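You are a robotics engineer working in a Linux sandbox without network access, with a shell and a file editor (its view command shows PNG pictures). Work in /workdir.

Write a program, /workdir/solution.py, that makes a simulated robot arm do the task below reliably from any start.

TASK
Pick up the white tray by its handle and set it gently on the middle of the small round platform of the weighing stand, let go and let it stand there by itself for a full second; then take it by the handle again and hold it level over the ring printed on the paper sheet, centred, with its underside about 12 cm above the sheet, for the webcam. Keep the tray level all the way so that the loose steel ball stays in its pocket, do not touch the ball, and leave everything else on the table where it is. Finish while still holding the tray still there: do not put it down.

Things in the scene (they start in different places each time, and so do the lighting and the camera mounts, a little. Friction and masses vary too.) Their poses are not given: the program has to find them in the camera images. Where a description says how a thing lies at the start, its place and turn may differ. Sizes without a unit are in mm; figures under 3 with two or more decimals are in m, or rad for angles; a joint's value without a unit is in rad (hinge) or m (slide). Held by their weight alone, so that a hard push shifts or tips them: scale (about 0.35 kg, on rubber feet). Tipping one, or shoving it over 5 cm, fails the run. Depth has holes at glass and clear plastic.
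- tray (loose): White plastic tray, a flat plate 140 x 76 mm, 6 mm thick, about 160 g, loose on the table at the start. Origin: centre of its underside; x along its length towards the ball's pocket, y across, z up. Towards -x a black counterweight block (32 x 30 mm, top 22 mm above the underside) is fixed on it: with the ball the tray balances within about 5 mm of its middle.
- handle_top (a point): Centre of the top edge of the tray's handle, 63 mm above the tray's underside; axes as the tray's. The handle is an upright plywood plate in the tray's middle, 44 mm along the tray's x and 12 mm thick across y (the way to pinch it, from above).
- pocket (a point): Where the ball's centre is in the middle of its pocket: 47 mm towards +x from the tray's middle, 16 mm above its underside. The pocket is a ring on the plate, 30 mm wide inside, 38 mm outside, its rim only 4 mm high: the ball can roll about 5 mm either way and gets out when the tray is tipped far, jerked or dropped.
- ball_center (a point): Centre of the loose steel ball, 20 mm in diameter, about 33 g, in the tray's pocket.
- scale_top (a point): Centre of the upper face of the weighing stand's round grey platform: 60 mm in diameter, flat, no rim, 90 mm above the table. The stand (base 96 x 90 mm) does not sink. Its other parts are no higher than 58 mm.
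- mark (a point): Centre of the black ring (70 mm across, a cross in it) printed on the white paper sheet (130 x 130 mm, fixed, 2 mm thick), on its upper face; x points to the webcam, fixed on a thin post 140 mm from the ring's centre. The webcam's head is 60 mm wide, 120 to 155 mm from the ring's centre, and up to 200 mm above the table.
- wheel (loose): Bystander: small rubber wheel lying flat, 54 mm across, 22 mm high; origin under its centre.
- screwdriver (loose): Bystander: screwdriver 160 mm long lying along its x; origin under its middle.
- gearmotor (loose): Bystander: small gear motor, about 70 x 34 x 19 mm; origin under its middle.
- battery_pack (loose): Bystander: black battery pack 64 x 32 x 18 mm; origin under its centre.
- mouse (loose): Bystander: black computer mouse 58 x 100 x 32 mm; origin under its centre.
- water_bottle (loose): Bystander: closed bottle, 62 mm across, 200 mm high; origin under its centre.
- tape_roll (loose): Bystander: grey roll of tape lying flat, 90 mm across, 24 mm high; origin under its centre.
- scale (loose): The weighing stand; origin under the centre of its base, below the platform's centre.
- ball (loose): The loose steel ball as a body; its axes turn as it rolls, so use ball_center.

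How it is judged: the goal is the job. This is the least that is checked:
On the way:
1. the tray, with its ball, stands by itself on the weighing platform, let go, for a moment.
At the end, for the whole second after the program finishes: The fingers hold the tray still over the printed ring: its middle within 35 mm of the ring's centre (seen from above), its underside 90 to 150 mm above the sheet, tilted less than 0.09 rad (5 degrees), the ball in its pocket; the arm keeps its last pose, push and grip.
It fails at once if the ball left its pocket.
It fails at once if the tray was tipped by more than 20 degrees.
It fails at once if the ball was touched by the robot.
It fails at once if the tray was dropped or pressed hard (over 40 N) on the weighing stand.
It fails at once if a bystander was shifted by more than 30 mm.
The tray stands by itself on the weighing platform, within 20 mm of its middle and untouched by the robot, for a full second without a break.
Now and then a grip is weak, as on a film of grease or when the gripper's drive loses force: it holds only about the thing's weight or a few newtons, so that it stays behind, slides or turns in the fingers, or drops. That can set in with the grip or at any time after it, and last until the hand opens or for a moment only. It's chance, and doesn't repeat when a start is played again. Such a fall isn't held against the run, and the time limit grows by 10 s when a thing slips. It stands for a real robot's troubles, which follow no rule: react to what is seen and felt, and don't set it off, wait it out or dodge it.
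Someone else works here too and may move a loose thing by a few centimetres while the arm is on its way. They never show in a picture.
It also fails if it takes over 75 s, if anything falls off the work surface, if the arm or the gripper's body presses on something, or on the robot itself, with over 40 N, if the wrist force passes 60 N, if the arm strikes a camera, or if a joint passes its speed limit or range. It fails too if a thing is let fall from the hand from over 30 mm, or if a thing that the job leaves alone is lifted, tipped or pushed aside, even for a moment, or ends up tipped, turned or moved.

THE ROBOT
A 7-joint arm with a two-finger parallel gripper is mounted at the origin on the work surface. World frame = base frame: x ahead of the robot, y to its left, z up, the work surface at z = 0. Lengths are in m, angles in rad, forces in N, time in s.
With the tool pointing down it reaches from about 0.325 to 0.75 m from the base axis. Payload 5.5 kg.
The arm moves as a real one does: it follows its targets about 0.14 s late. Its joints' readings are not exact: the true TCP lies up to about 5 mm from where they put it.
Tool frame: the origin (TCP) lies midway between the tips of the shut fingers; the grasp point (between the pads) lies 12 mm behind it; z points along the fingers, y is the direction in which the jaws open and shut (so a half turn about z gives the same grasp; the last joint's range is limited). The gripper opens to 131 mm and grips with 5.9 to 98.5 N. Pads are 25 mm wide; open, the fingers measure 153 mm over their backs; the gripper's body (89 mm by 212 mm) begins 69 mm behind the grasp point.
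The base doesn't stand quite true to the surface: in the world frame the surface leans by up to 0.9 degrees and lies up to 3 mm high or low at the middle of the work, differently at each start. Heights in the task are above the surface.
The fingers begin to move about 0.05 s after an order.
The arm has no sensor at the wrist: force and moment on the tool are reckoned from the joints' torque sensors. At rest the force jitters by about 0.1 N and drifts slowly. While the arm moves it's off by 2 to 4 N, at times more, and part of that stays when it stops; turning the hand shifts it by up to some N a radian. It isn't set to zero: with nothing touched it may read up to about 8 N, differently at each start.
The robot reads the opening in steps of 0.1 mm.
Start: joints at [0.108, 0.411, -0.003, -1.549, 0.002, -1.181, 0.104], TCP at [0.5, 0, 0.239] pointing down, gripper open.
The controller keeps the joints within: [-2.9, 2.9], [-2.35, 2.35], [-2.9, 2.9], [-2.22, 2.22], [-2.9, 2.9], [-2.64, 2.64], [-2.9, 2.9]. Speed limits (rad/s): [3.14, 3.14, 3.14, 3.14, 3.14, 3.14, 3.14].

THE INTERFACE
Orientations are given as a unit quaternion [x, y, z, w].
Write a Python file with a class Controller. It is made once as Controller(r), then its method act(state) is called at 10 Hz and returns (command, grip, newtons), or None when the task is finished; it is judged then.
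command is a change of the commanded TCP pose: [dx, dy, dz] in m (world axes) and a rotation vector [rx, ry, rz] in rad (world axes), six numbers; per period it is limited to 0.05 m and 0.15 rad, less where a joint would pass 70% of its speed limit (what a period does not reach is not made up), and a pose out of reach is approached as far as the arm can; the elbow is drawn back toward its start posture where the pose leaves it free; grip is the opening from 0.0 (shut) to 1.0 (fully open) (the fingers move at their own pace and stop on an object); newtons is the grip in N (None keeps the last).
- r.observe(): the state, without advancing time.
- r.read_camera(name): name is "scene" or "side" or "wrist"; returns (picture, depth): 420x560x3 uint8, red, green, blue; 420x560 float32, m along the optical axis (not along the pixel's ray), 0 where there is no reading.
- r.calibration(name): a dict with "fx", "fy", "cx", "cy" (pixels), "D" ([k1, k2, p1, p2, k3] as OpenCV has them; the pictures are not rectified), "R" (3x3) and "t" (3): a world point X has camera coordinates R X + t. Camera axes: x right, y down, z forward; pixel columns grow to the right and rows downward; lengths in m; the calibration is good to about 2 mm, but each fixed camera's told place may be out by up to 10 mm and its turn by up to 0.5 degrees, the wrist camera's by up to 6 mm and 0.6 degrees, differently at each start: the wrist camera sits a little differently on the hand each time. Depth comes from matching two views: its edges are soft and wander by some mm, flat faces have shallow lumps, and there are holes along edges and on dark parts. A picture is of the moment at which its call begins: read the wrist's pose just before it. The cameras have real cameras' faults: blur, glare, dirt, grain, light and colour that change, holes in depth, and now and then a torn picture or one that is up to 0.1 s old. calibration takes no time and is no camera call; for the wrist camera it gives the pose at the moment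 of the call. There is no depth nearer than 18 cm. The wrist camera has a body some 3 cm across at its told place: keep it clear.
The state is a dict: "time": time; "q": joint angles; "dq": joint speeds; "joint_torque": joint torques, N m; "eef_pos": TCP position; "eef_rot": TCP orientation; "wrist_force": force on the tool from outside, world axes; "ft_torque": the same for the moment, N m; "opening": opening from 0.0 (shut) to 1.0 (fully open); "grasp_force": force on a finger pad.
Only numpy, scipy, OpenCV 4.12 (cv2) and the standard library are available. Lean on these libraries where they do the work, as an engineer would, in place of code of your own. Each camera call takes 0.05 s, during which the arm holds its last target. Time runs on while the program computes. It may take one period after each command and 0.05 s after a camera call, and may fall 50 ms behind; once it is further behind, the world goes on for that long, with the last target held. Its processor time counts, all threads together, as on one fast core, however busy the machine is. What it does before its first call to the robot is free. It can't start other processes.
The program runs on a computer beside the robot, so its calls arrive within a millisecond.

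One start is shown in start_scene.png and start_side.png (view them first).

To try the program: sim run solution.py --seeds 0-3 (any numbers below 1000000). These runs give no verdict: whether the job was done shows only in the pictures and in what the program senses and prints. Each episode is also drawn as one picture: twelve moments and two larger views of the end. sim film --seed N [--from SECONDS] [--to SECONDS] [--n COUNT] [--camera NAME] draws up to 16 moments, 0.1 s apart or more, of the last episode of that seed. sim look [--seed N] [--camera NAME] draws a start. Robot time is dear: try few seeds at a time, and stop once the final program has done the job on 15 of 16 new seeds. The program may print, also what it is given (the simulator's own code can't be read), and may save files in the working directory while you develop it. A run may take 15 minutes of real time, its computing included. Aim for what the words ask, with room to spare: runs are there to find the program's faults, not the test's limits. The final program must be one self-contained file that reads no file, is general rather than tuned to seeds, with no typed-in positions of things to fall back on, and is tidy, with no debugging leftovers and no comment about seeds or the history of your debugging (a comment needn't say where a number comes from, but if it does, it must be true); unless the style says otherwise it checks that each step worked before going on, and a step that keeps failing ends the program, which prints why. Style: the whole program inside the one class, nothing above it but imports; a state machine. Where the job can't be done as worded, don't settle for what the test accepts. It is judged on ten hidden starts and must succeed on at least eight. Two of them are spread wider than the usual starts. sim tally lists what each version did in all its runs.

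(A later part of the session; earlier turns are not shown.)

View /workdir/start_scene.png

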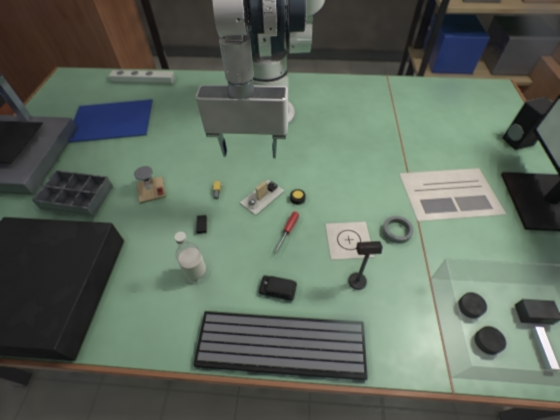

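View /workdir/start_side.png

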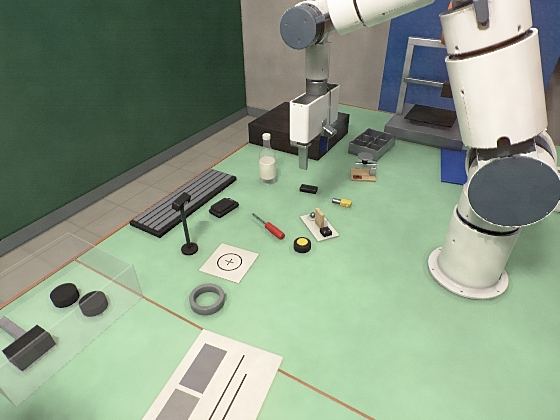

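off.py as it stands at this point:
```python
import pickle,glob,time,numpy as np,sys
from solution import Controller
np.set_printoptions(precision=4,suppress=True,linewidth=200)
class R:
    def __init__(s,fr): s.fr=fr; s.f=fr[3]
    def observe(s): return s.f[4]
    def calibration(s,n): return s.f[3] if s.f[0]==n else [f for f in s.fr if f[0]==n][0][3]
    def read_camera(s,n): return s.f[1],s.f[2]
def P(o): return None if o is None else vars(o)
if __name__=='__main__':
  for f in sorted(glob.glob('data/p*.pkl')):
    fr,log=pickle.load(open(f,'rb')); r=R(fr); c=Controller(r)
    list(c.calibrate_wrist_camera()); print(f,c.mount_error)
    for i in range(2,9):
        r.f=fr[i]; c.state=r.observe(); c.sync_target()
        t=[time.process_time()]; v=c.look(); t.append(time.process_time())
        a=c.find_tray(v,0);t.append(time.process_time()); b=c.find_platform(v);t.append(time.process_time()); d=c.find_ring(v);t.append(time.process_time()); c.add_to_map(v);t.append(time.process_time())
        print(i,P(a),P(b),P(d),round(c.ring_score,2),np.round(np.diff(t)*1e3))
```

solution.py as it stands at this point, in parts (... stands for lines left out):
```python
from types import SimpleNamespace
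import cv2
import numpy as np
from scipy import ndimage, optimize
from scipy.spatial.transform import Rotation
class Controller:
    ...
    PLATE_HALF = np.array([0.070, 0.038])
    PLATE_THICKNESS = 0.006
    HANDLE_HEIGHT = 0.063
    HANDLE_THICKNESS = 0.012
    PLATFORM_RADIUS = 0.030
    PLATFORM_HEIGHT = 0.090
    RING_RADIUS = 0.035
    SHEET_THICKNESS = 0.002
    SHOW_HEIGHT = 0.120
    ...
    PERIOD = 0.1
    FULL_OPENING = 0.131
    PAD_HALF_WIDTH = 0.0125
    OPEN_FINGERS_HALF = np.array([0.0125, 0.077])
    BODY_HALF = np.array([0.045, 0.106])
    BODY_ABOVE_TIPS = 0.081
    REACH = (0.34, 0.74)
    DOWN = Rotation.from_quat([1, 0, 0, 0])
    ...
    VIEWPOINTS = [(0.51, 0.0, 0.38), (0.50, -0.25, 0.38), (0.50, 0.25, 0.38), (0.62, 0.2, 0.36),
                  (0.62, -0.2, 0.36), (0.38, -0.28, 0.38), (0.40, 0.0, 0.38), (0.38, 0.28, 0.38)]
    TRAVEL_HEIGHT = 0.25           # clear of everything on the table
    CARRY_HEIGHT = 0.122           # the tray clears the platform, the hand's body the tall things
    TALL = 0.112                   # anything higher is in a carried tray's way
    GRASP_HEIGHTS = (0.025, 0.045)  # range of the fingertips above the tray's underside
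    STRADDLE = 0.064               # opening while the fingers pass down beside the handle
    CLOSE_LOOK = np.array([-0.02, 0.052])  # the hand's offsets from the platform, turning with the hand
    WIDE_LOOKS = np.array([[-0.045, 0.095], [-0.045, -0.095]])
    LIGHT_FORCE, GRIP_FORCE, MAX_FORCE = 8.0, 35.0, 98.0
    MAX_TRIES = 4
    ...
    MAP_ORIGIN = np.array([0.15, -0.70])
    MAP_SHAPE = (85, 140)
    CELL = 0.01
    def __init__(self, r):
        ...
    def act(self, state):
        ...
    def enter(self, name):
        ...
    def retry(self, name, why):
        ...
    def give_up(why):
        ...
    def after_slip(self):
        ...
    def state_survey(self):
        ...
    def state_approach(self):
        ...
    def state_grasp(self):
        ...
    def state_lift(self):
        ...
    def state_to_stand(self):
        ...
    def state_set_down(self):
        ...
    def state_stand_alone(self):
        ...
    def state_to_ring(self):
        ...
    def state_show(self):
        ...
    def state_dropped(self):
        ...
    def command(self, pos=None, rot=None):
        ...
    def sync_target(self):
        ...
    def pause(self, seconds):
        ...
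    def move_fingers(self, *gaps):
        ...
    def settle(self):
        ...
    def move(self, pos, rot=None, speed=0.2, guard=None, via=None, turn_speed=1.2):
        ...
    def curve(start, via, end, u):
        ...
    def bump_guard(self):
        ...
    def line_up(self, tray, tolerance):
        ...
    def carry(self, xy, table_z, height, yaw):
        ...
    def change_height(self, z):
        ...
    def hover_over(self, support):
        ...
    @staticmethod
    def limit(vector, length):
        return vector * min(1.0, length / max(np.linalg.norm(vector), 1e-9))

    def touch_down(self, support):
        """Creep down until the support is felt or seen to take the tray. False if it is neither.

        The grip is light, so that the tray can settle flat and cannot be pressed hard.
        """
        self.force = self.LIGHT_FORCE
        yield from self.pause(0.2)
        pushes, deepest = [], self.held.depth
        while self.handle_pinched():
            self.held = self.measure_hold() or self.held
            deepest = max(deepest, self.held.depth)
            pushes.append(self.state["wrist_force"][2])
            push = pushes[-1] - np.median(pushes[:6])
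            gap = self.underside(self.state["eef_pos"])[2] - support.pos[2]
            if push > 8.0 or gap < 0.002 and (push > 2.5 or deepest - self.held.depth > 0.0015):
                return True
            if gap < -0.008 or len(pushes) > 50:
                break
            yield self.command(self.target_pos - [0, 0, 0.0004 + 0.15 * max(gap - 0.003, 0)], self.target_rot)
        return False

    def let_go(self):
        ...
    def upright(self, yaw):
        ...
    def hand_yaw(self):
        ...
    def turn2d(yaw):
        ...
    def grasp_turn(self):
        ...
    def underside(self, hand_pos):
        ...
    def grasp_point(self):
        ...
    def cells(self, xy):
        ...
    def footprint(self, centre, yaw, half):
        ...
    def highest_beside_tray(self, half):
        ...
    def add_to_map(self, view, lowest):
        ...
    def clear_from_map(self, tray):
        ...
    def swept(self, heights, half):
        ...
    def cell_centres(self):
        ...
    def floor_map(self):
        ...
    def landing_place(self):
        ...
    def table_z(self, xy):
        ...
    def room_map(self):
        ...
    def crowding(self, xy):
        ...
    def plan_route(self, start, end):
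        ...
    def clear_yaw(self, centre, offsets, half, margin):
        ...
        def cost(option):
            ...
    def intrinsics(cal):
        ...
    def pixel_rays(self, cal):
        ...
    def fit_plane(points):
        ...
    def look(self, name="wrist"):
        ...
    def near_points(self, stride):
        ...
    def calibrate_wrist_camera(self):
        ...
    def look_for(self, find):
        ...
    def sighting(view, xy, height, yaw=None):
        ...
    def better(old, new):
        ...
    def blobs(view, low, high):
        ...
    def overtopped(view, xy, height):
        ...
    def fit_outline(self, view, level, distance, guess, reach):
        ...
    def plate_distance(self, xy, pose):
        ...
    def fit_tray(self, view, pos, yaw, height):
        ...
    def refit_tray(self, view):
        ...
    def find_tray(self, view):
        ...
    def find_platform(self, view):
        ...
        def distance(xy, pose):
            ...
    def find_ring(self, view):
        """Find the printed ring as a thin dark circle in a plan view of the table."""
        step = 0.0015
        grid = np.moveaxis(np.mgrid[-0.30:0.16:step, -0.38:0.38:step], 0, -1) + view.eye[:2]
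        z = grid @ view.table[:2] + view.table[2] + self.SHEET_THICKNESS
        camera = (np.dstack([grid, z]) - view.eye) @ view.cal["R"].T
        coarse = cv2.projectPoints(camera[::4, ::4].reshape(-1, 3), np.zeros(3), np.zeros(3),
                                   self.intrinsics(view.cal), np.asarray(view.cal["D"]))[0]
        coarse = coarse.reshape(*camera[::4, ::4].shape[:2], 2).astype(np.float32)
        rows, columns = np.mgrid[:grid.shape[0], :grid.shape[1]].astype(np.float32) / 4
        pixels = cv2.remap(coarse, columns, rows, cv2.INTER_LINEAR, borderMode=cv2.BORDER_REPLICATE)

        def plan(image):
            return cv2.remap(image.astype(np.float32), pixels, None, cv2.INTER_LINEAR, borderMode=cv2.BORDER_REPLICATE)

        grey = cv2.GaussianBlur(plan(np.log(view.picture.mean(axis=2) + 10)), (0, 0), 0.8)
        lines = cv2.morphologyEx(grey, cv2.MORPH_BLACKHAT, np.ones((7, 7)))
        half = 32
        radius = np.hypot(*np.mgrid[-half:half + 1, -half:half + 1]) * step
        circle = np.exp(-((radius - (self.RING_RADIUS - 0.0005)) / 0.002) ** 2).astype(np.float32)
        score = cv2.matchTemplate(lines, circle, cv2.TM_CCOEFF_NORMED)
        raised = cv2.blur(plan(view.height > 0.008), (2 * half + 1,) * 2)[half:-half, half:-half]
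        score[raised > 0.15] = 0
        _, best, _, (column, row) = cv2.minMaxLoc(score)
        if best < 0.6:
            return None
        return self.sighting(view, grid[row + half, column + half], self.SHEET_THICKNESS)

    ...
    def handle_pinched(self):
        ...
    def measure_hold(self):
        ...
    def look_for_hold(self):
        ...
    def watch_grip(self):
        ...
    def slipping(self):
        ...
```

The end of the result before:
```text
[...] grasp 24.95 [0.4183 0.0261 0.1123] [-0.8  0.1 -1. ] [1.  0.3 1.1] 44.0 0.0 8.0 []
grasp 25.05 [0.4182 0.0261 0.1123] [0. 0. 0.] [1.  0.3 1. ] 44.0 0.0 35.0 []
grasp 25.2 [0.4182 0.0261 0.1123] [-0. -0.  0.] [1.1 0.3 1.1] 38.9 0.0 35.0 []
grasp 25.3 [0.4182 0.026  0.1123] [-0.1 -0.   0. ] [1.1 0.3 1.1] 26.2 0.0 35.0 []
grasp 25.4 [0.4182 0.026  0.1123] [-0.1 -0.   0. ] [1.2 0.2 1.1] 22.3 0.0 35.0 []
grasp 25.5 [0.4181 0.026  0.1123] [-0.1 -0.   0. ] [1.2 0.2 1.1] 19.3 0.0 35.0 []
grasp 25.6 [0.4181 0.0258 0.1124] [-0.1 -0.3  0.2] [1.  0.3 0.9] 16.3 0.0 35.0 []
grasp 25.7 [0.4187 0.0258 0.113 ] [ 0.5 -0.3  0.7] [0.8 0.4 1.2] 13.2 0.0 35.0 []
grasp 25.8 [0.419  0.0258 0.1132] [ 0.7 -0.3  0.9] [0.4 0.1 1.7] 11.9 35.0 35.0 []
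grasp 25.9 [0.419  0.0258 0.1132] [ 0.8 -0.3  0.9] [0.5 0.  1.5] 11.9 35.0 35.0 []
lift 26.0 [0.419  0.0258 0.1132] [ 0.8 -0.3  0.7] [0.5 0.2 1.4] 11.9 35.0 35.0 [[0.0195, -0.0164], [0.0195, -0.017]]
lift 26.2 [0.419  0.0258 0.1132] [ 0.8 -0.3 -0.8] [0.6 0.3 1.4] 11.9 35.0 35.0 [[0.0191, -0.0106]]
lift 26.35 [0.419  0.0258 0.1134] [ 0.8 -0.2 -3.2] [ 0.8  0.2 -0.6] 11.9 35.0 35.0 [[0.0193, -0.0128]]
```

```bash
cd /workdir; python3 - <<'E'
s=open('solution.py').read()
def rep(a,b):
    global s
    assert s.count(a)==1,a
    s=s.replace(a,b)
rep('''        The grip is light, so that the tray can settle flat and cannot be pressed hard.
        """
        self.force = self.LIGHT_FORCE
''','''        From the first touch on the grip is light, so that a tilted tray can settle flat.
        """
''')
rep('''            if push > 8.0 or gap < 0.002 and (push > 2.5 or deepest - self.held.depth > 0.0015):
                return True
''','''            if push > 1.5:
                self.force = self.LIGHT_FORCE
            if push > 8.0 or (gap < 0.002 and (push > 2.5 or deepest - self.held.depth > 0.0015)):
                return True
''')
open('solution.py','w').write(s)
E
cat > chk.py <<'E'
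from off import *
import inspect,textwrap,solution,io,contextlib
src=textwrap.dedent(inspect.getsource(Controller.find_ring)).replace("-1) + view.eye[:2]","-1) + self.c0").replace("best < 0.6","best < 0.3").replace("score[raised > 0.15] = 0","score[np.linalg.norm(grid[half:-half,half:-half]-self.c0,axis=2)>.04]=0")
ns=dict(vars(solution)); exec(src,ns)
for f in sorted(glob.glob('logs/*')):
    d=pickle.load(open(f,'rb')); fr=d['F']; r=R(fr)
    with contextlib.redirect_stdout(io.StringIO()): c=Controller(r)
    c.c0=d['ring'].pos[:2]; out=[]
    for x in fr[-2:]:
        r.f=x; c.state=r.observe(); c.sync_target(); v=c.look(x[0]); g=ns['find_ring'](c,v)
        t=None
        if g:
            m=(abs(v.height-.128)<.008)&(np.linalg.norm(v.points[...,:2]-g.pos[:2],axis=2)<.095)
            import cv2
            m=cv2.medianBlur(m.astype(np.uint8),3)>0
            if m.sum()>100:
                ce,sz,a=cv2.minAreaRect(v.points[m][:,:2]*1000); t=(np.round(np.array(ce)-g.pos[:2]*1000,0),np.round(sz),round(np.median(v.height[m])*1000-8,1))
        out.append(t)
    print(f,*out)
E
python3 chk.py; cat solution.py
```

```text
logs/20268_21766.pkl (array([305.,  53.]), array([743.,  90.]), np.float64(nan)) (array([-257.,  458.]), array([ 144., 1099.]), np.float64(nan))
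logs/20268_21769.pkl (array([288.,  55.]), array([730.,  75.]), np.float64(nan)) (array([-218.,  467.]), array([ 142., 1087.]), np.float64(nan))
logs/20269_21765.pkl (array([-3., -5.]), array([ 82., 135.]), np.float64(120.7)) (array([-203.,  566.]), array([  70., 1340.]), np.float64(nan))
logs/20269_21768.pkl (array([ 3., -4.]), array([144.,  72.]), np.float64(120.6)) (array([-1., -7.]), array([136.,  79.]), np.float64(121.0))
logs/20467_15998.pkl (array([276., 153.]), array([770.,  73.]), np.float64(nan)) (array([-239.,  562.]), array([ 133., 1271.]), np.float64(nan))
logs/20477_17522.pkl (array([331., -95.]), array([136., 766.]), np.float64(nan)) (array([-166.,  293.]), array([142., 749.]), np.float64(nan))
logs/20480_17869.pkl (array([12.,  9.]), array([104.,  78.]), np.float64(119.2)) (array([-236.,  332.]), array([137., 895.]), np.float64(nan))
logs/20482_17894.pkl (array([363., 158.]), array([900.,  92.]), np.float64(nan)) (array([-157.,  567.]), array([ 144., 1245.]), np.float64(nan))
from types import SimpleNamespace

import cv2
import numpy as np
from scipy import ndimage, optimize
from scipy.spatial.transform import Rotation


class Controller:
    """Weighs the tray on the stand, then holds it over the printed ring.

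    A state machine: each state is a generator that yields one robot command per period and
    returns the name of the next state. Lengths are in m; "height" means above the table.
    """

    # The things, as the task describes them.
    PLATE_HALF = np.array([0.070, 0.038])
    PLATE_THICKNESS = 0.006
    HANDLE_HEIGHT = 0.063
    HANDLE_THICKNESS = 0.012
    PLATFORM_RADIUS = 0.030
    PLATFORM_HEIGHT = 0.090
    RING_RADIUS = 0.035
    SHEET_THICKNESS = 0.002
    SHOW_HEIGHT = 0.120

    # The hand and the arm.
    PERIOD = 0.1
    FULL_OPENING = 0.131
    PAD_HALF_WIDTH = 0.0125
    OPEN_FINGERS_HALF = np.array([0.0125, 0.077])
    BODY_HALF = np.array([0.045, 0.106])
    BODY_ABOVE_TIPS = 0.081
    REACH = (0.34, 0.74)
    DOWN = Rotation.from_quat([1, 0, 0, 0])

    # How the job is done.
    VIEWPOINTS = [(0.51, 0.0, 0.38), (0.50, -0.25, 0.38), (0.50, 0.25, 0.38), (0.62, 0.2, 0.36),
                  (0.62, -0.2, 0.36), (0.38, -0.28, 0.38), (0.40, 0.0, 0.38), (0.38, 0.28, 0.38)]
    TRAVEL_HEIGHT = 0.25           # clear of everything on the table
    CARRY_HEIGHT = 0.122           # the tray clears the platform, the hand's body the tall things
    TALL = 0.112                   # anything higher is in a carried tray's way
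    GRASP_HEIGHTS = (0.025, 0.045)  # range of the fingertips above the tray's underside
    STRADDLE = 0.064               # opening while the fingers pass down beside the handle
    CLOSE_LOOK = np.array([-0.02, 0.052])  # the hand's offsets from the platform, turning with the hand
    WIDE_LOOKS = np.array([[-0.045, 0.095], [-0.045, -0.095]])
    LIGHT_FORCE, GRIP_FORCE, MAX_FORCE = 8.0, 35.0, 98.0
    MAX_TRIES = 4

    # Height map of the work area.
    MAP_ORIGIN = np.array([0.15, -0.70])
    MAP_SHAPE = (85, 140)
    CELL = 0.01

    def __init__(self, r):
        cv2.setNumThreads(1)
        self.r = r
        self.rays = {name: self.pixel_rays(r.calibration(name)) for name in ("scene", "side", "wrist")}
        self.state = r.observe()
        self.sync_target()
        self.last_shift = np.zeros(3)
        self.gap, self.force = self.FULL_OPENING, self.GRIP_FORCE
        self.mount_error = np.zeros(3)
        self.heights = np.zeros(self.MAP_SHAPE)
        self.seen = np.zeros(self.MAP_SHAPE, bool)
        self.tray = self.platform = self.ring = None
        self.support = None     # where the tray is being set down
        self.held = None        # how the tray hangs in the hand now ...
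        self.gripped = None     # ... and how it hung when it was gripped
        self.weighed = False
        self.tries = {}
        self.enter("survey")

    # ------------------------------------------------------------------ state machine

    def act(self, state):
        self.state = state
        while self.step is not None:
            try:
                return next(self.step)
            except StopIteration as finished:
                self.enter(finished.value)
        return None

    def enter(self, name):
        print(f"{self.state['time']:5.1f} s  {name}")
        self.step = None if name in ("done", "failed") else getattr(self, "state_" + name)()

    def retry(self, name, why):
        """The state to go to after a setback: `name`, unless that setback keeps coming."""
        self.tries[why] = self.tries.get(why, 0) + 1
        if self.tries[why] >= self.MAX_TRIES:
            return self.give_up(f"{why}, {self.MAX_TRIES} times")
        print("  setback:", why)
        return name

    @staticmethod
    def give_up(why):
        print("Giving up:", why)
        return "failed"

    def after_slip(self):
        """The grip is failing: the tray goes down on the nearest safe place, to be taken afresh."""
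        if not self.handle_pinched():
            return "dropped"
        self.support = self.landing_place()
        if self.support is None:
            return self.give_up("the tray is slipping and there is no room to put it down")
        return self.retry("set_down", "the grip gave way")

    def state_survey(self):
        """Look down from above until the tray, the platform and the ring are all found."""
        self.tray = None
        for count, viewpoint in enumerate(self.VIEWPOINTS):
            yield from self.move(viewpoint, self.upright(0.0), speed=0.45)
            yield from self.settle()
            if not self.seen.any():
                yield from self.calibrate_wrist_camera()
                for name in ("scene", "side"):
                    self.add_to_map(self.look(name), self.TALL)
            view = self.look()
            self.add_to_map(view, 0.006)
            self.seen[self.cells(view.points[view.depth > 0.25][:, :2])] = True
            self.tray = self.better(self.tray, self.find_tray(view))
            self.platform = self.better(self.platform, self.find_platform(view))
            self.ring = self.better(self.ring, self.find_ring(view))
            if count >= 2 and self.tray and self.platform and self.ring:
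                return "approach"
        missing = [name for name in ("tray", "platform", "ring") if getattr(self, name) is None]
        return self.give_up("could not find the " + " or the ".join(missing))

    def state_approach(self):
        """Bring the open fingers down on both sides of the handle, looking again at each stop."""
        travel_z = self.ring.pos[2] + self.TRAVEL_HEIGHT
        if self.target_pos[2] < travel_z - 0.01:
            yield from self.move([*self.target_pos[:2], travel_z], speed=0.3)
        self.gap, self.force = self.FULL_OPENING, self.GRIP_FORCE
        yield from self.move([*self.tray.pos[:2], travel_z], self.grasp_turn(), speed=0.4)
        yield from self.settle()
        tray = yield from self.look_for(self.find_tray)
        if tray is None:
            return self.retry("survey", "the tray is not to be seen standing level")
        yield from self.line_up(tray, 0.015)

        stop = max(self.HANDLE_HEIGHT, self.highest_beside_tray(self.OPEN_FINGERS_HALF + 0.025)) + 0.02
        yield from self.move(tray.pos + [0, 0, stop], self.grasp_turn(), speed=0.25)
        yield from self.settle()
        tray = yield from self.look_for(lambda view: self.find_tray(view) or self.refit_tray(view))
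        if tray is None:
            return self.retry("approach", "lost sight of the tray on the way down")
        self.gap = self.STRADDLE
        yield from self.pause(0.3)
        yield from self.line_up(tray, 0.008)
        if not (yield from self.move(self.grasp_point(), self.grasp_turn(), 0.08, self.bump_guard())):
            return self.retry("approach", "the hand met something on the way down")
        return "grasp"

    def state_grasp(self):
        """Check that the handle is between the fingers, then close on it softly."""
        yield from self.settle()
        tray = yield from self.look_for(self.refit_tray)
        if tray is None or np.linalg.norm(tray.pos[:2] - self.target_pos[:2]) > 0.012:
            return self.retry("approach", "the handle is not between the fingers")
        self.tray = tray
        askew = (self.grasp_turn() * self.target_rot.inv()).magnitude()
        if np.linalg.norm(self.grasp_point() - self.target_pos) > 0.002 or askew > 0.03:
            if not (yield from self.move(self.grasp_point(), self.grasp_turn(), 0.04, self.bump_guard())):
                return self.retry("approach", "the hand met something on the way down")

        self.gap, self.force = 0.024, self.GRIP_FORCE
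        yield from self.pause(0.2)
        yield from self.move_fingers(0.021, 0.018, 0.015, 0.012, 0.009, 0.0, 0.0)
        self.held = self.gripped = (yield from self.look_for_hold()) if self.handle_pinched() else None
        if self.held is None:
            yield from self.let_go()
            return self.retry("grasp", "the fingers did not get the handle")
        self.clear_from_map(tray)
        return "lift"

    def state_lift(self):
        """Raise the tray a little and check that it has come along."""
        if not (yield from self.move(self.target_pos + [0, 0, 0.012], speed=0.04, guard=self.slipping)):
            return self.after_slip()
        yield from self.pause(0.1)
        if self.slipping():
            return self.after_slip()
        return "to_ring" if self.weighed else "to_stand"

    def state_to_stand(self):
        """Bring the tray so close over the platform that the wrist camera just sees it past the edge.

        The stand may have been moved; if it is hidden from there, look from further aside.
        """
        centre, height = self.platform.pos, self.platform.height
        extent = np.array([self.PLATE_HALF[0], self.BODY_HALF[1]])
        yaw = self.clear_yaw(centre, [np.zeros(2), self.CLOSE_LOOK], extent, 0.05)
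        wide = sorted((centre[:2] + self.turn2d(yaw) @ offset for offset in self.WIDE_LOOKS),
                      key=lambda xy: self.crowding(xy[None])[0])
        stops = [(centre[:2] + self.turn2d(yaw) @ self.CLOSE_LOOK, height + 0.013, "set_down")]
        stops += [(xy, self.CARRY_HEIGHT, "to_stand") for xy in wide]
        for xy, level, then in stops:
            if not (yield from self.carry(xy, centre[2] - height, level, yaw)):
                return self.after_slip()
            yield from self.settle()
            platform = yield from self.look_for(self.find_platform)
            if platform is not None:
                self.platform = self.support = platform
                return then if then == "set_down" else self.retry(then, "the stand was not where expected")
        return self.retry("to_stand", "the platform is not to be seen")

    def state_set_down(self):
        """Take the tray to just above its support, then lower it until the support carries it."""
        yaw, support = self.hand_yaw(), self.support
        if not ((yield from self.hover_over(support)) and (yield from self.touch_down(support))):
            if not self.handle_pinched():
                return "dropped"
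            self.force, self.gripped = self.GRIP_FORCE, self.held
            yield from self.pause(0.2)
            return self.retry("to_ring" if self.weighed else "to_stand", "the tray met no support")
        self.tray = SimpleNamespace(pos=support.pos, yaw=yaw, height=support.height)
        yield from self.let_go()
        on_platform = support.height > self.PLATFORM_HEIGHT / 2
        return "stand_alone" if on_platform and not self.weighed else "grasp"

    def state_stand_alone(self):
        """See the tray stand on the middle of the platform, untouched, for well over a second."""
        yield from self.pause(1.3)
        tray = yield from self.look_for(self.refit_tray)
        if tray is None:
            return self.retry("approach", "the tray did not stay where it was put")
        self.tray = tray
        off_centre = np.linalg.norm(tray.pos[:2] - self.platform.pos[:2])
        print(f"  it stands {off_centre * 1000:.1f} mm from the platform's middle")
        self.weighed = off_centre < 0.010
        return "grasp" if self.weighed else self.retry("grasp", "the tray stood off centre")

    def state_to_ring(self):
        """Carry the tray to its place over the ring."""
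        centre = self.ring.pos
        yaw = self.clear_yaw(centre, [np.zeros(2)], self.PLATE_HALF, 0.035)
        level = self.ring.height + self.SHOW_HEIGHT
        arrived = yield from self.carry(centre[:2], centre[2] - self.ring.height, level, yaw)
        return "show" if arrived else self.after_slip()

    def state_show(self):
        """Finish once the tray is seen to be in place, still and firmly held."""
        for _ in range(3):
            yield self.command()
            if self.slipping():
                return self.after_slip()
        miss = self.underside(self.state["eef_pos"]) - self.ring.pos - [0, 0, self.SHOW_HEIGHT]
        if np.linalg.norm(miss) > 0.008:
            self.sync_target()
            return self.retry("to_ring", "the arm did not reach the place over the ring")
        return "done"

    def state_dropped(self):
        """The tray has left the fingers: go and look for it below."""
        self.tray = SimpleNamespace(pos=np.array(self.state["eef_pos"]), yaw=self.hand_yaw())
        self.sync_target()
        yield self.command()
        return self.retry("approach", "the tray fell out of the fingers")

    # ------------------------------------------------------------------ motion

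    def command(self, pos=None, rot=None):
        """The robot command that takes the target pose to (pos, rot)."""
        change = np.zeros(6)
        if pos is not None:
            change = np.r_[pos - self.target_pos, (rot * self.target_rot.inv()).as_rotvec()]
            self.target_pos, self.target_rot = pos, rot
        self.last_shift = change[:3]
        return change, self.gap / self.FULL_OPENING, self.force

    def sync_target(self):
        """Take the pose of the arm at rest as the commanded one."""
        self.target_pos = np.array(self.state["eef_pos"])
        self.target_rot = Rotation.from_quat(self.state["eef_rot"])

    def pause(self, seconds):
        for _ in range(round(seconds / self.PERIOD)):
            yield self.command()

    def move_fingers(self, *gaps):
        for gap in gaps:
            self.gap = gap
            yield self.command()

    def settle(self):
        yield from self.pause(0.4)
        self.sync_target()

    def move(self, pos, rot=None, speed=0.2, guard=None, via=None, turn_speed=1.2):
        """Minimum-jerk move, bent towards `via`, at peak `speed`. False if `guard` stopped it."""
        start, end = self.target_pos, np.asarray(pos, float)
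< truncated lines 304-497 >
... distance to the nearest tall thing."""
        return ndimage.distance_transform_edt(self.heights < self.TALL, self.CELL)

    def crowding(self, xy):
        """By how much a tray carried at each of the points lacks room, or the arm lacks reach."""
        radius = np.linalg.norm(xy, axis=-1)
        lack = np.linalg.norm(self.PLATE_HALF) + 0.045 - self.room_map()[self.cells(xy)]
        return np.max([lack, self.REACH[0] - radius, radius - self.REACH[1], 0 * radius], axis=0)

    def plan_route(self, start, end):
        """Control point of the least bent route with room for the tray, or None.

        Near its ends a route may be as crowded as the ends themselves are.
        """
        across = self.turn2d(np.pi / 2) @ (end - start) / max(np.linalg.norm(end - start), 1e-6)
        ends = np.array([start, end])
        at_ends = self.crowding(ends)
        for bend in sorted(np.arange(-0.44, 0.45, 0.04), key=abs):
            via = (start + end) / 2 + bend * across
            route = self.curve(start, via, end, np.linspace(0, 1, 60)[:, None])
            allowed = (at_ends - 0.1 * np.linalg.norm(route[:, None] - ends, axis=2)).max(axis=1)
            if (self.crowding(route) <= np.maximum(allowed, 0) + 0.01).all():
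                return via
        return None

    def clear_yaw(self, centre, offsets, half, margin):
        """The smallest turn of the hand that leaves a rectangle `margin` from the tall things.

        The rectangle turns with the hand and is tried at each of the offsets from `centre`.
        The last joint stays well within its range.
        """
        yaw, bearing = self.hand_yaw(), np.arctan2(centre[1], centre[0])
        options = [np.clip(yaw, bearing - 2.2, bearing + 2.2), *(bearing + np.arange(-2.2, 2.3, 0.2))]
        room = self.room_map()

        def cost(option):
            covered = [self.footprint(centre[:2] + self.turn2d(option) @ offset, option, half) for offset in offsets]
            return abs(option - yaw) + 100 * max(margin - room[self.cells(np.vstack(covered))].min(), 0)

        return min(options, key=cost)

    # ------------------------------------------------------------------ seeing

    @staticmethod
    def intrinsics(cal):
        return np.array([[cal["fx"], 0, cal["cx"]], [0, cal["fy"], cal["cy"]], [0, 0, 1]])

    def pixel_rays(self, cal):
        pixels = np.mgrid[:420, :560][::-1].reshape(2, -1).T.astype(np.float32)
        xy = cv2.undistortPoints(pixels[:, None].copy(), self.intrinsics(cal), np.asarray(cal["D"]))
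        return np.dstack([xy.reshape(420, 560, 2), np.ones((420, 560), np.float32)])

    @staticmethod
    def fit_plane(points):
        """Coefficients (a, b, c) of z = a x + b y + c through most of the points."""
        design = np.c_[points[:, :2], np.ones(len(points))]
        miss = points[:, 2] - np.median(points[:, 2])
        for _ in range(6):
            miss = np.abs(miss - np.median(miss))
            keep = miss <= 2.5 * np.median(miss)
            plane = np.linalg.lstsq(design[keep], points[keep, 2], rcond=None)[0]
            miss = points[:, 2] - design @ plane
        return plane

    def look(self, name="wrist"):
        """A picture with its world points and their heights (NaN where there is no depth)."""
        cal = self.r.calibration(name)
        picture, depth = self.r.read_camera(name)
        eye = -cal["R"].T @ cal["t"]
        if name == "wrist":
            eye = eye - self.target_rot.apply(self.mount_error)
        points = (self.rays[name] * depth[..., None]) @ cal["R"].astype(np.float32) + eye.astype(np.float32)
        sample = points[::5, ::5][depth[::5, ::5] > 0]
        sample = sample[(np.abs(sample[:, 2]) < 0.03) & (np.linalg.norm(sample[:, :2] - (0.5, 0), axis=1) < 0.5)]
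        table = self.fit_plane(sample) if len(sample) > 100 else np.zeros(3)
        height = points[..., 2] - points[..., :2] @ table[:2] - table[2]
        height[depth == 0] = np.nan
        return SimpleNamespace(picture=picture, depth=depth, points=points, height=height,
                               table=table, eye=eye, cal=cal)

    def near_points(self, stride):
        """What the wrist camera sees within 30 cm, in the tool frame."""
        state, cal = self.r.observe(), self.r.calibration("wrist")
        depth = self.r.read_camera("wrist")[1][::stride, ::stride]
        near = (depth > 0) & (depth < 0.3)
        world = (self.rays["wrist"][::stride, ::stride][near] * depth[near, None] - cal["t"]) @ cal["R"]
        return (world - state["eef_pos"]) @ Rotation.from_quat(state["eef_rot"]).as_matrix() - self.mount_error

    def calibrate_wrist_camera(self):
        """Find how far the wrist camera's told place is out, from where it sees the open fingertips."""
        for _ in range(3):
            points = self.near_points(1)
            points = points[(np.abs(points[:, 0]) < 0.03) & (np.abs(points[:, 2]) < 0.03)]
            pads = [points[np.abs(points[:, 1] - side * self.FULL_OPENING / 2) < 0.015] for side in (-1, 1)]
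            if min(map(len, pads)) > 40:
                error = np.array([np.mean([np.percentile(pad[:, 0], 97) for pad in pads]) - self.PAD_HALF_WIDTH,
                                  np.mean([np.median(pad[:, 1]) for pad in pads]),
                                  min(np.percentile(pad[:, 2], 93) for pad in pads)])
                if np.linalg.norm(error) < 0.014:
                    self.mount_error = error
                    return
            yield self.command()
        print("  fingertips not seen: using the wrist camera's told place")

    def look_for(self, find):
        """Apply `find` to up to three wrist pictures, as any one of them may be faulty."""
        for _ in range(3):
            found = find(self.look())
            if found is not None:
                return found
            yield self.command()
        return None

    @staticmethod
    def sighting(view, xy, height, yaw=None):
        """A thing's place, and how far aside of the camera it was seen."""
        return SimpleNamespace(pos=np.r_[xy, view.table @ np.r_[xy, 1] + height], height=height, yaw=yaw,
                               aside=np.linalg.norm(xy - view.eye[:2]))

    @staticmethod
    def better(old, new):
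        """Of two sightings of a thing, the one made from more nearly above it."""
        return min(filter(None, (old, new)), key=lambda seen: seen.aside, default=None)

    @staticmethod
    def blobs(view, low, high):
        """Each patch between two heights, joined across holes: (centre, length, width, yaw)."""
        mask = ((view.height > low) & (view.height < high)).astype(np.uint8)
        mask &= cv2.medianBlur(mask, 3)
        labels, _ = ndimage.label(cv2.dilate(mask, np.ones((13, 13), np.uint8)))
        for label, box in enumerate(ndimage.find_objects(labels), 1):
            patch = (labels[box] == label) & (mask[box] > 0)
            if patch.sum() >= 50:
                centre, (a, b), degrees = cv2.minAreaRect(view.points[box][patch][:, :2] * 1000)
                yield (np.array(centre) / 1000, max(a, b) / 1000, min(a, b) / 1000,
                       np.radians(degrees + (90 if b > a else 0)))

    @staticmethod
    def overtopped(view, xy, height):
        """Whether something other than the fingers rises above `height` right by `xy`."""
        higher = view.points[(view.height > height) & (view.depth > 0.23)][:, :2]
        return (np.linalg.norm(higher - xy, axis=1) < 0.04).sum() > 40

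    def fit_outline(self, view, level, distance, guess, reach):
        """Fit a flat face at height `level`, whose signed distance is `distance(xy, pose)`.

        Rays that end on that level belong inside the outline, rays that pass through it outside.
        Returns the pose, or None if the view does not bear the outline out.
        """
        stride = 2 if view.eye[2] - level < 0.33 else 1
        height, points = view.height[::stride, ::stride], view.points[::stride, ::stride, :2]
        use = height < level + 0.003
        height, eye_height = height[use], view.eye[2] - view.table @ np.r_[view.eye[:2], 1]
        xy = view.eye[:2] + (points[use] - view.eye[:2]) * ((eye_height - level) / (eye_height - height))[:, None]
        near = np.abs(xy - guess[:2]).max(axis=1) < reach
        xy, sign = xy[near], np.where(height[near] > level - 0.003, 1.0, -1.0)
        pose = np.array(guess, float)
        for band, scale in ((0.015, 0.004), (0.005, 0.001)):
            edge = np.flatnonzero(np.abs(distance(xy, pose)) < band)
            edge = edge[::len(edge) // 1500 + 1]
            if min((sign[edge] > 0).sum(), (sign[edge] < 0).sum()) < 40:
                return None
            pose = optimize.least_squares(
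                lambda p: np.logaddexp(0, sign[edge] * distance(xy[edge], p) / 0.0005) * 0.0005,
                pose, loss="cauchy", f_scale=scale, x_scale=[0.001, 0.001, 0.02][:len(pose)],
                xtol=1e-5, ftol=1e-4, gtol=None, max_nfev=15).x
        d = distance(xy, pose)
        inside, around = sign[d < -0.003], sign[(d > 0.003) & (d < 0.012)]
        if len(inside) < 150 or len(around) < 50 or np.mean(inside < 0) > 0.06 or np.mean(around > 0) > 0.2:
            return None
        return pose

    def plate_distance(self, xy, pose):
        outside = np.abs((xy - pose[:2]) @ self.turn2d(pose[2])) - self.PLATE_HALF
        return np.maximum(outside[:, 0], outside[:, 1])

    def fit_tray(self, view, pos, yaw, height):
        """The pose of the tray's underside, refined from a guess; None if it is not near there."""
        guess = np.r_[pos[:2], yaw]
        level = np.abs(view.height - height - self.PLATE_THICKNESS) < 0.009
        on_plate = self.plate_distance(view.points[level][:, :2], guess) < -0.004
        if on_plate.sum() < 200:
            return None
        top = np.median(view.height[level][on_plate])
        pose = self.fit_outline(view, top, self.plate_distance, guess, 0.11)
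        return None if pose is None else self.sighting(view, pose[:2], top - self.PLATE_THICKNESS, pose[2])

    def refit_tray(self, view):
        return self.fit_tray(view, self.tray.pos, self.tray.yaw, self.tray.height)

    def find_tray(self, view):
        """Find the tray, on the table or on the platform: a handle in the middle of a plate."""
        for support in (0.0, self.PLATFORM_HEIGHT):
            top = support + self.HANDLE_HEIGHT
            for centre, length, width, yaw in self.blobs(view, top - 0.013, top + 0.012):
                if 0.024 < length < 0.058 and width < 0.024 and not self.overtopped(view, centre, top + 0.015):
                    tray = self.fit_tray(view, centre, yaw, support)
                    if tray is not None and np.linalg.norm(tray.pos[:2] - centre) < 0.014:
                        return tray
        return None

    def find_platform(self, view):
        """Find the centre of the stand's platform."""
        def distance(xy, pose):
            return np.linalg.norm(xy - pose, axis=1) - self.PLATFORM_RADIUS

        low, high = self.PLATFORM_HEIGHT - 0.007, self.PLATFORM_HEIGHT + 0.007
        level = (view.height > low) & (view.height < high)
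        for centre, length, width, _ in self.blobs(view, low, high):
            if 0.045 < length < 0.075 and width > 0.025 and not self.overtopped(view, centre, 0.17):
                heights = view.height[level][distance(view.points[level][:, :2], centre) < 0]
                if len(heights) > 150:
                    pose = self.fit_outline(view, np.median(heights), distance, centre, 0.06)
                    if pose is not None:
                        return self.sighting(view, pose, np.median(heights))
        return None

    def find_ring(self, view):
        """Find the printed ring as a thin dark circle in a plan view of the table."""
        step = 0.0015
        grid = np.moveaxis(np.mgrid[-0.30:0.16:step, -0.38:0.38:step], 0, -1) + view.eye[:2]
        z = grid @ view.table[:2] + view.table[2] + self.SHEET_THICKNESS
        camera = (np.dstack([grid, z]) - view.eye) @ view.cal["R"].T
        coarse = cv2.projectPoints(camera[::4, ::4].reshape(-1, 3), np.zeros(3), np.zeros(3),
                                   self.intrinsics(view.cal), np.asarray(view.cal["D"]))[0]
        coarse = coarse.reshape(*camera[::4, ::4].shape[:2], 2).astype(np.float32)
        rows, columns = np.mgrid[:grid.shape[0], :grid.shape[1]].astype(np.float32) / 4
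        pixels = cv2.remap(coarse, columns, rows, cv2.INTER_LINEAR, borderMode=cv2.BORDER_REPLICATE)

        def plan(image):
            return cv2.remap(image.astype(np.float32), pixels, None, cv2.INTER_LINEAR, borderMode=cv2.BORDER_REPLICATE)

        grey = cv2.GaussianBlur(plan(np.log(view.picture.mean(axis=2) + 10)), (0, 0), 0.8)
        lines = cv2.morphologyEx(grey, cv2.MORPH_BLACKHAT, np.ones((7, 7)))
        half = 32
        radius = np.hypot(*np.mgrid[-half:half + 1, -half:half + 1]) * step
        circle = np.exp(-((radius - (self.RING_RADIUS - 0.0005)) / 0.002) ** 2).astype(np.float32)
        score = cv2.matchTemplate(lines, circle, cv2.TM_CCOEFF_NORMED)
        raised = cv2.blur(plan(view.height > 0.008), (2 * half + 1,) * 2)[half:-half, half:-half]
        score[raised > 0.15] = 0
        _, best, _, (column, row) = cv2.minMaxLoc(score)
        if best < 0.6:
            return None
        return self.sighting(view, grid[row + half, column + half], self.SHEET_THICKNESS)

    # ------------------------------------------------------------------ watching the grip

    def handle_pinched(self):
        return abs(self.state["opening"] * self.FULL_OPENING - self.HANDLE_THICKNESS) < 0.004

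    def measure_hold(self):
        """How the tray hangs in the hand: its plate's depth beyond the fingertips, and its pitch."""
        points = self.near_points(2)
        x, y, z = points.T
        points = points[(x > 0.018) & (x < 0.062) & (np.abs(y) > 0.021) & (np.abs(y) < 0.034) & (z < 0.08)]
        if len(points) < 150:
            return None
        slope, _, depth = self.fit_plane(points)
        return SimpleNamespace(depth=depth, pitch=np.arctan(slope))

    def look_for_hold(self):
        for _ in range(3):
            hold = self.measure_hold()
            if hold is not None:
                return hold
            yield self.command()
        return None

    def watch_grip(self):
        """Measure the hold anew. If it is felt or seen to give way, squeeze harder and return True."""
        hold = self.measure_hold()
        self.held = hold or self.held
        failing = (self.state["grasp_force"] < 0.7 * self.GRIP_FORCE or hold is None
                   or abs(hold.depth - self.gripped.depth) > 0.003 or abs(hold.pitch - self.gripped.pitch) > 0.04)
        if failing:
            self.force = self.MAX_FORCE
        return failing

    def slipping(self):
        """True if the tray is gone, or the grip is failing by two looks in a row."""
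        return not self.handle_pinched() or (self.watch_grip() and self.watch_grip())
```

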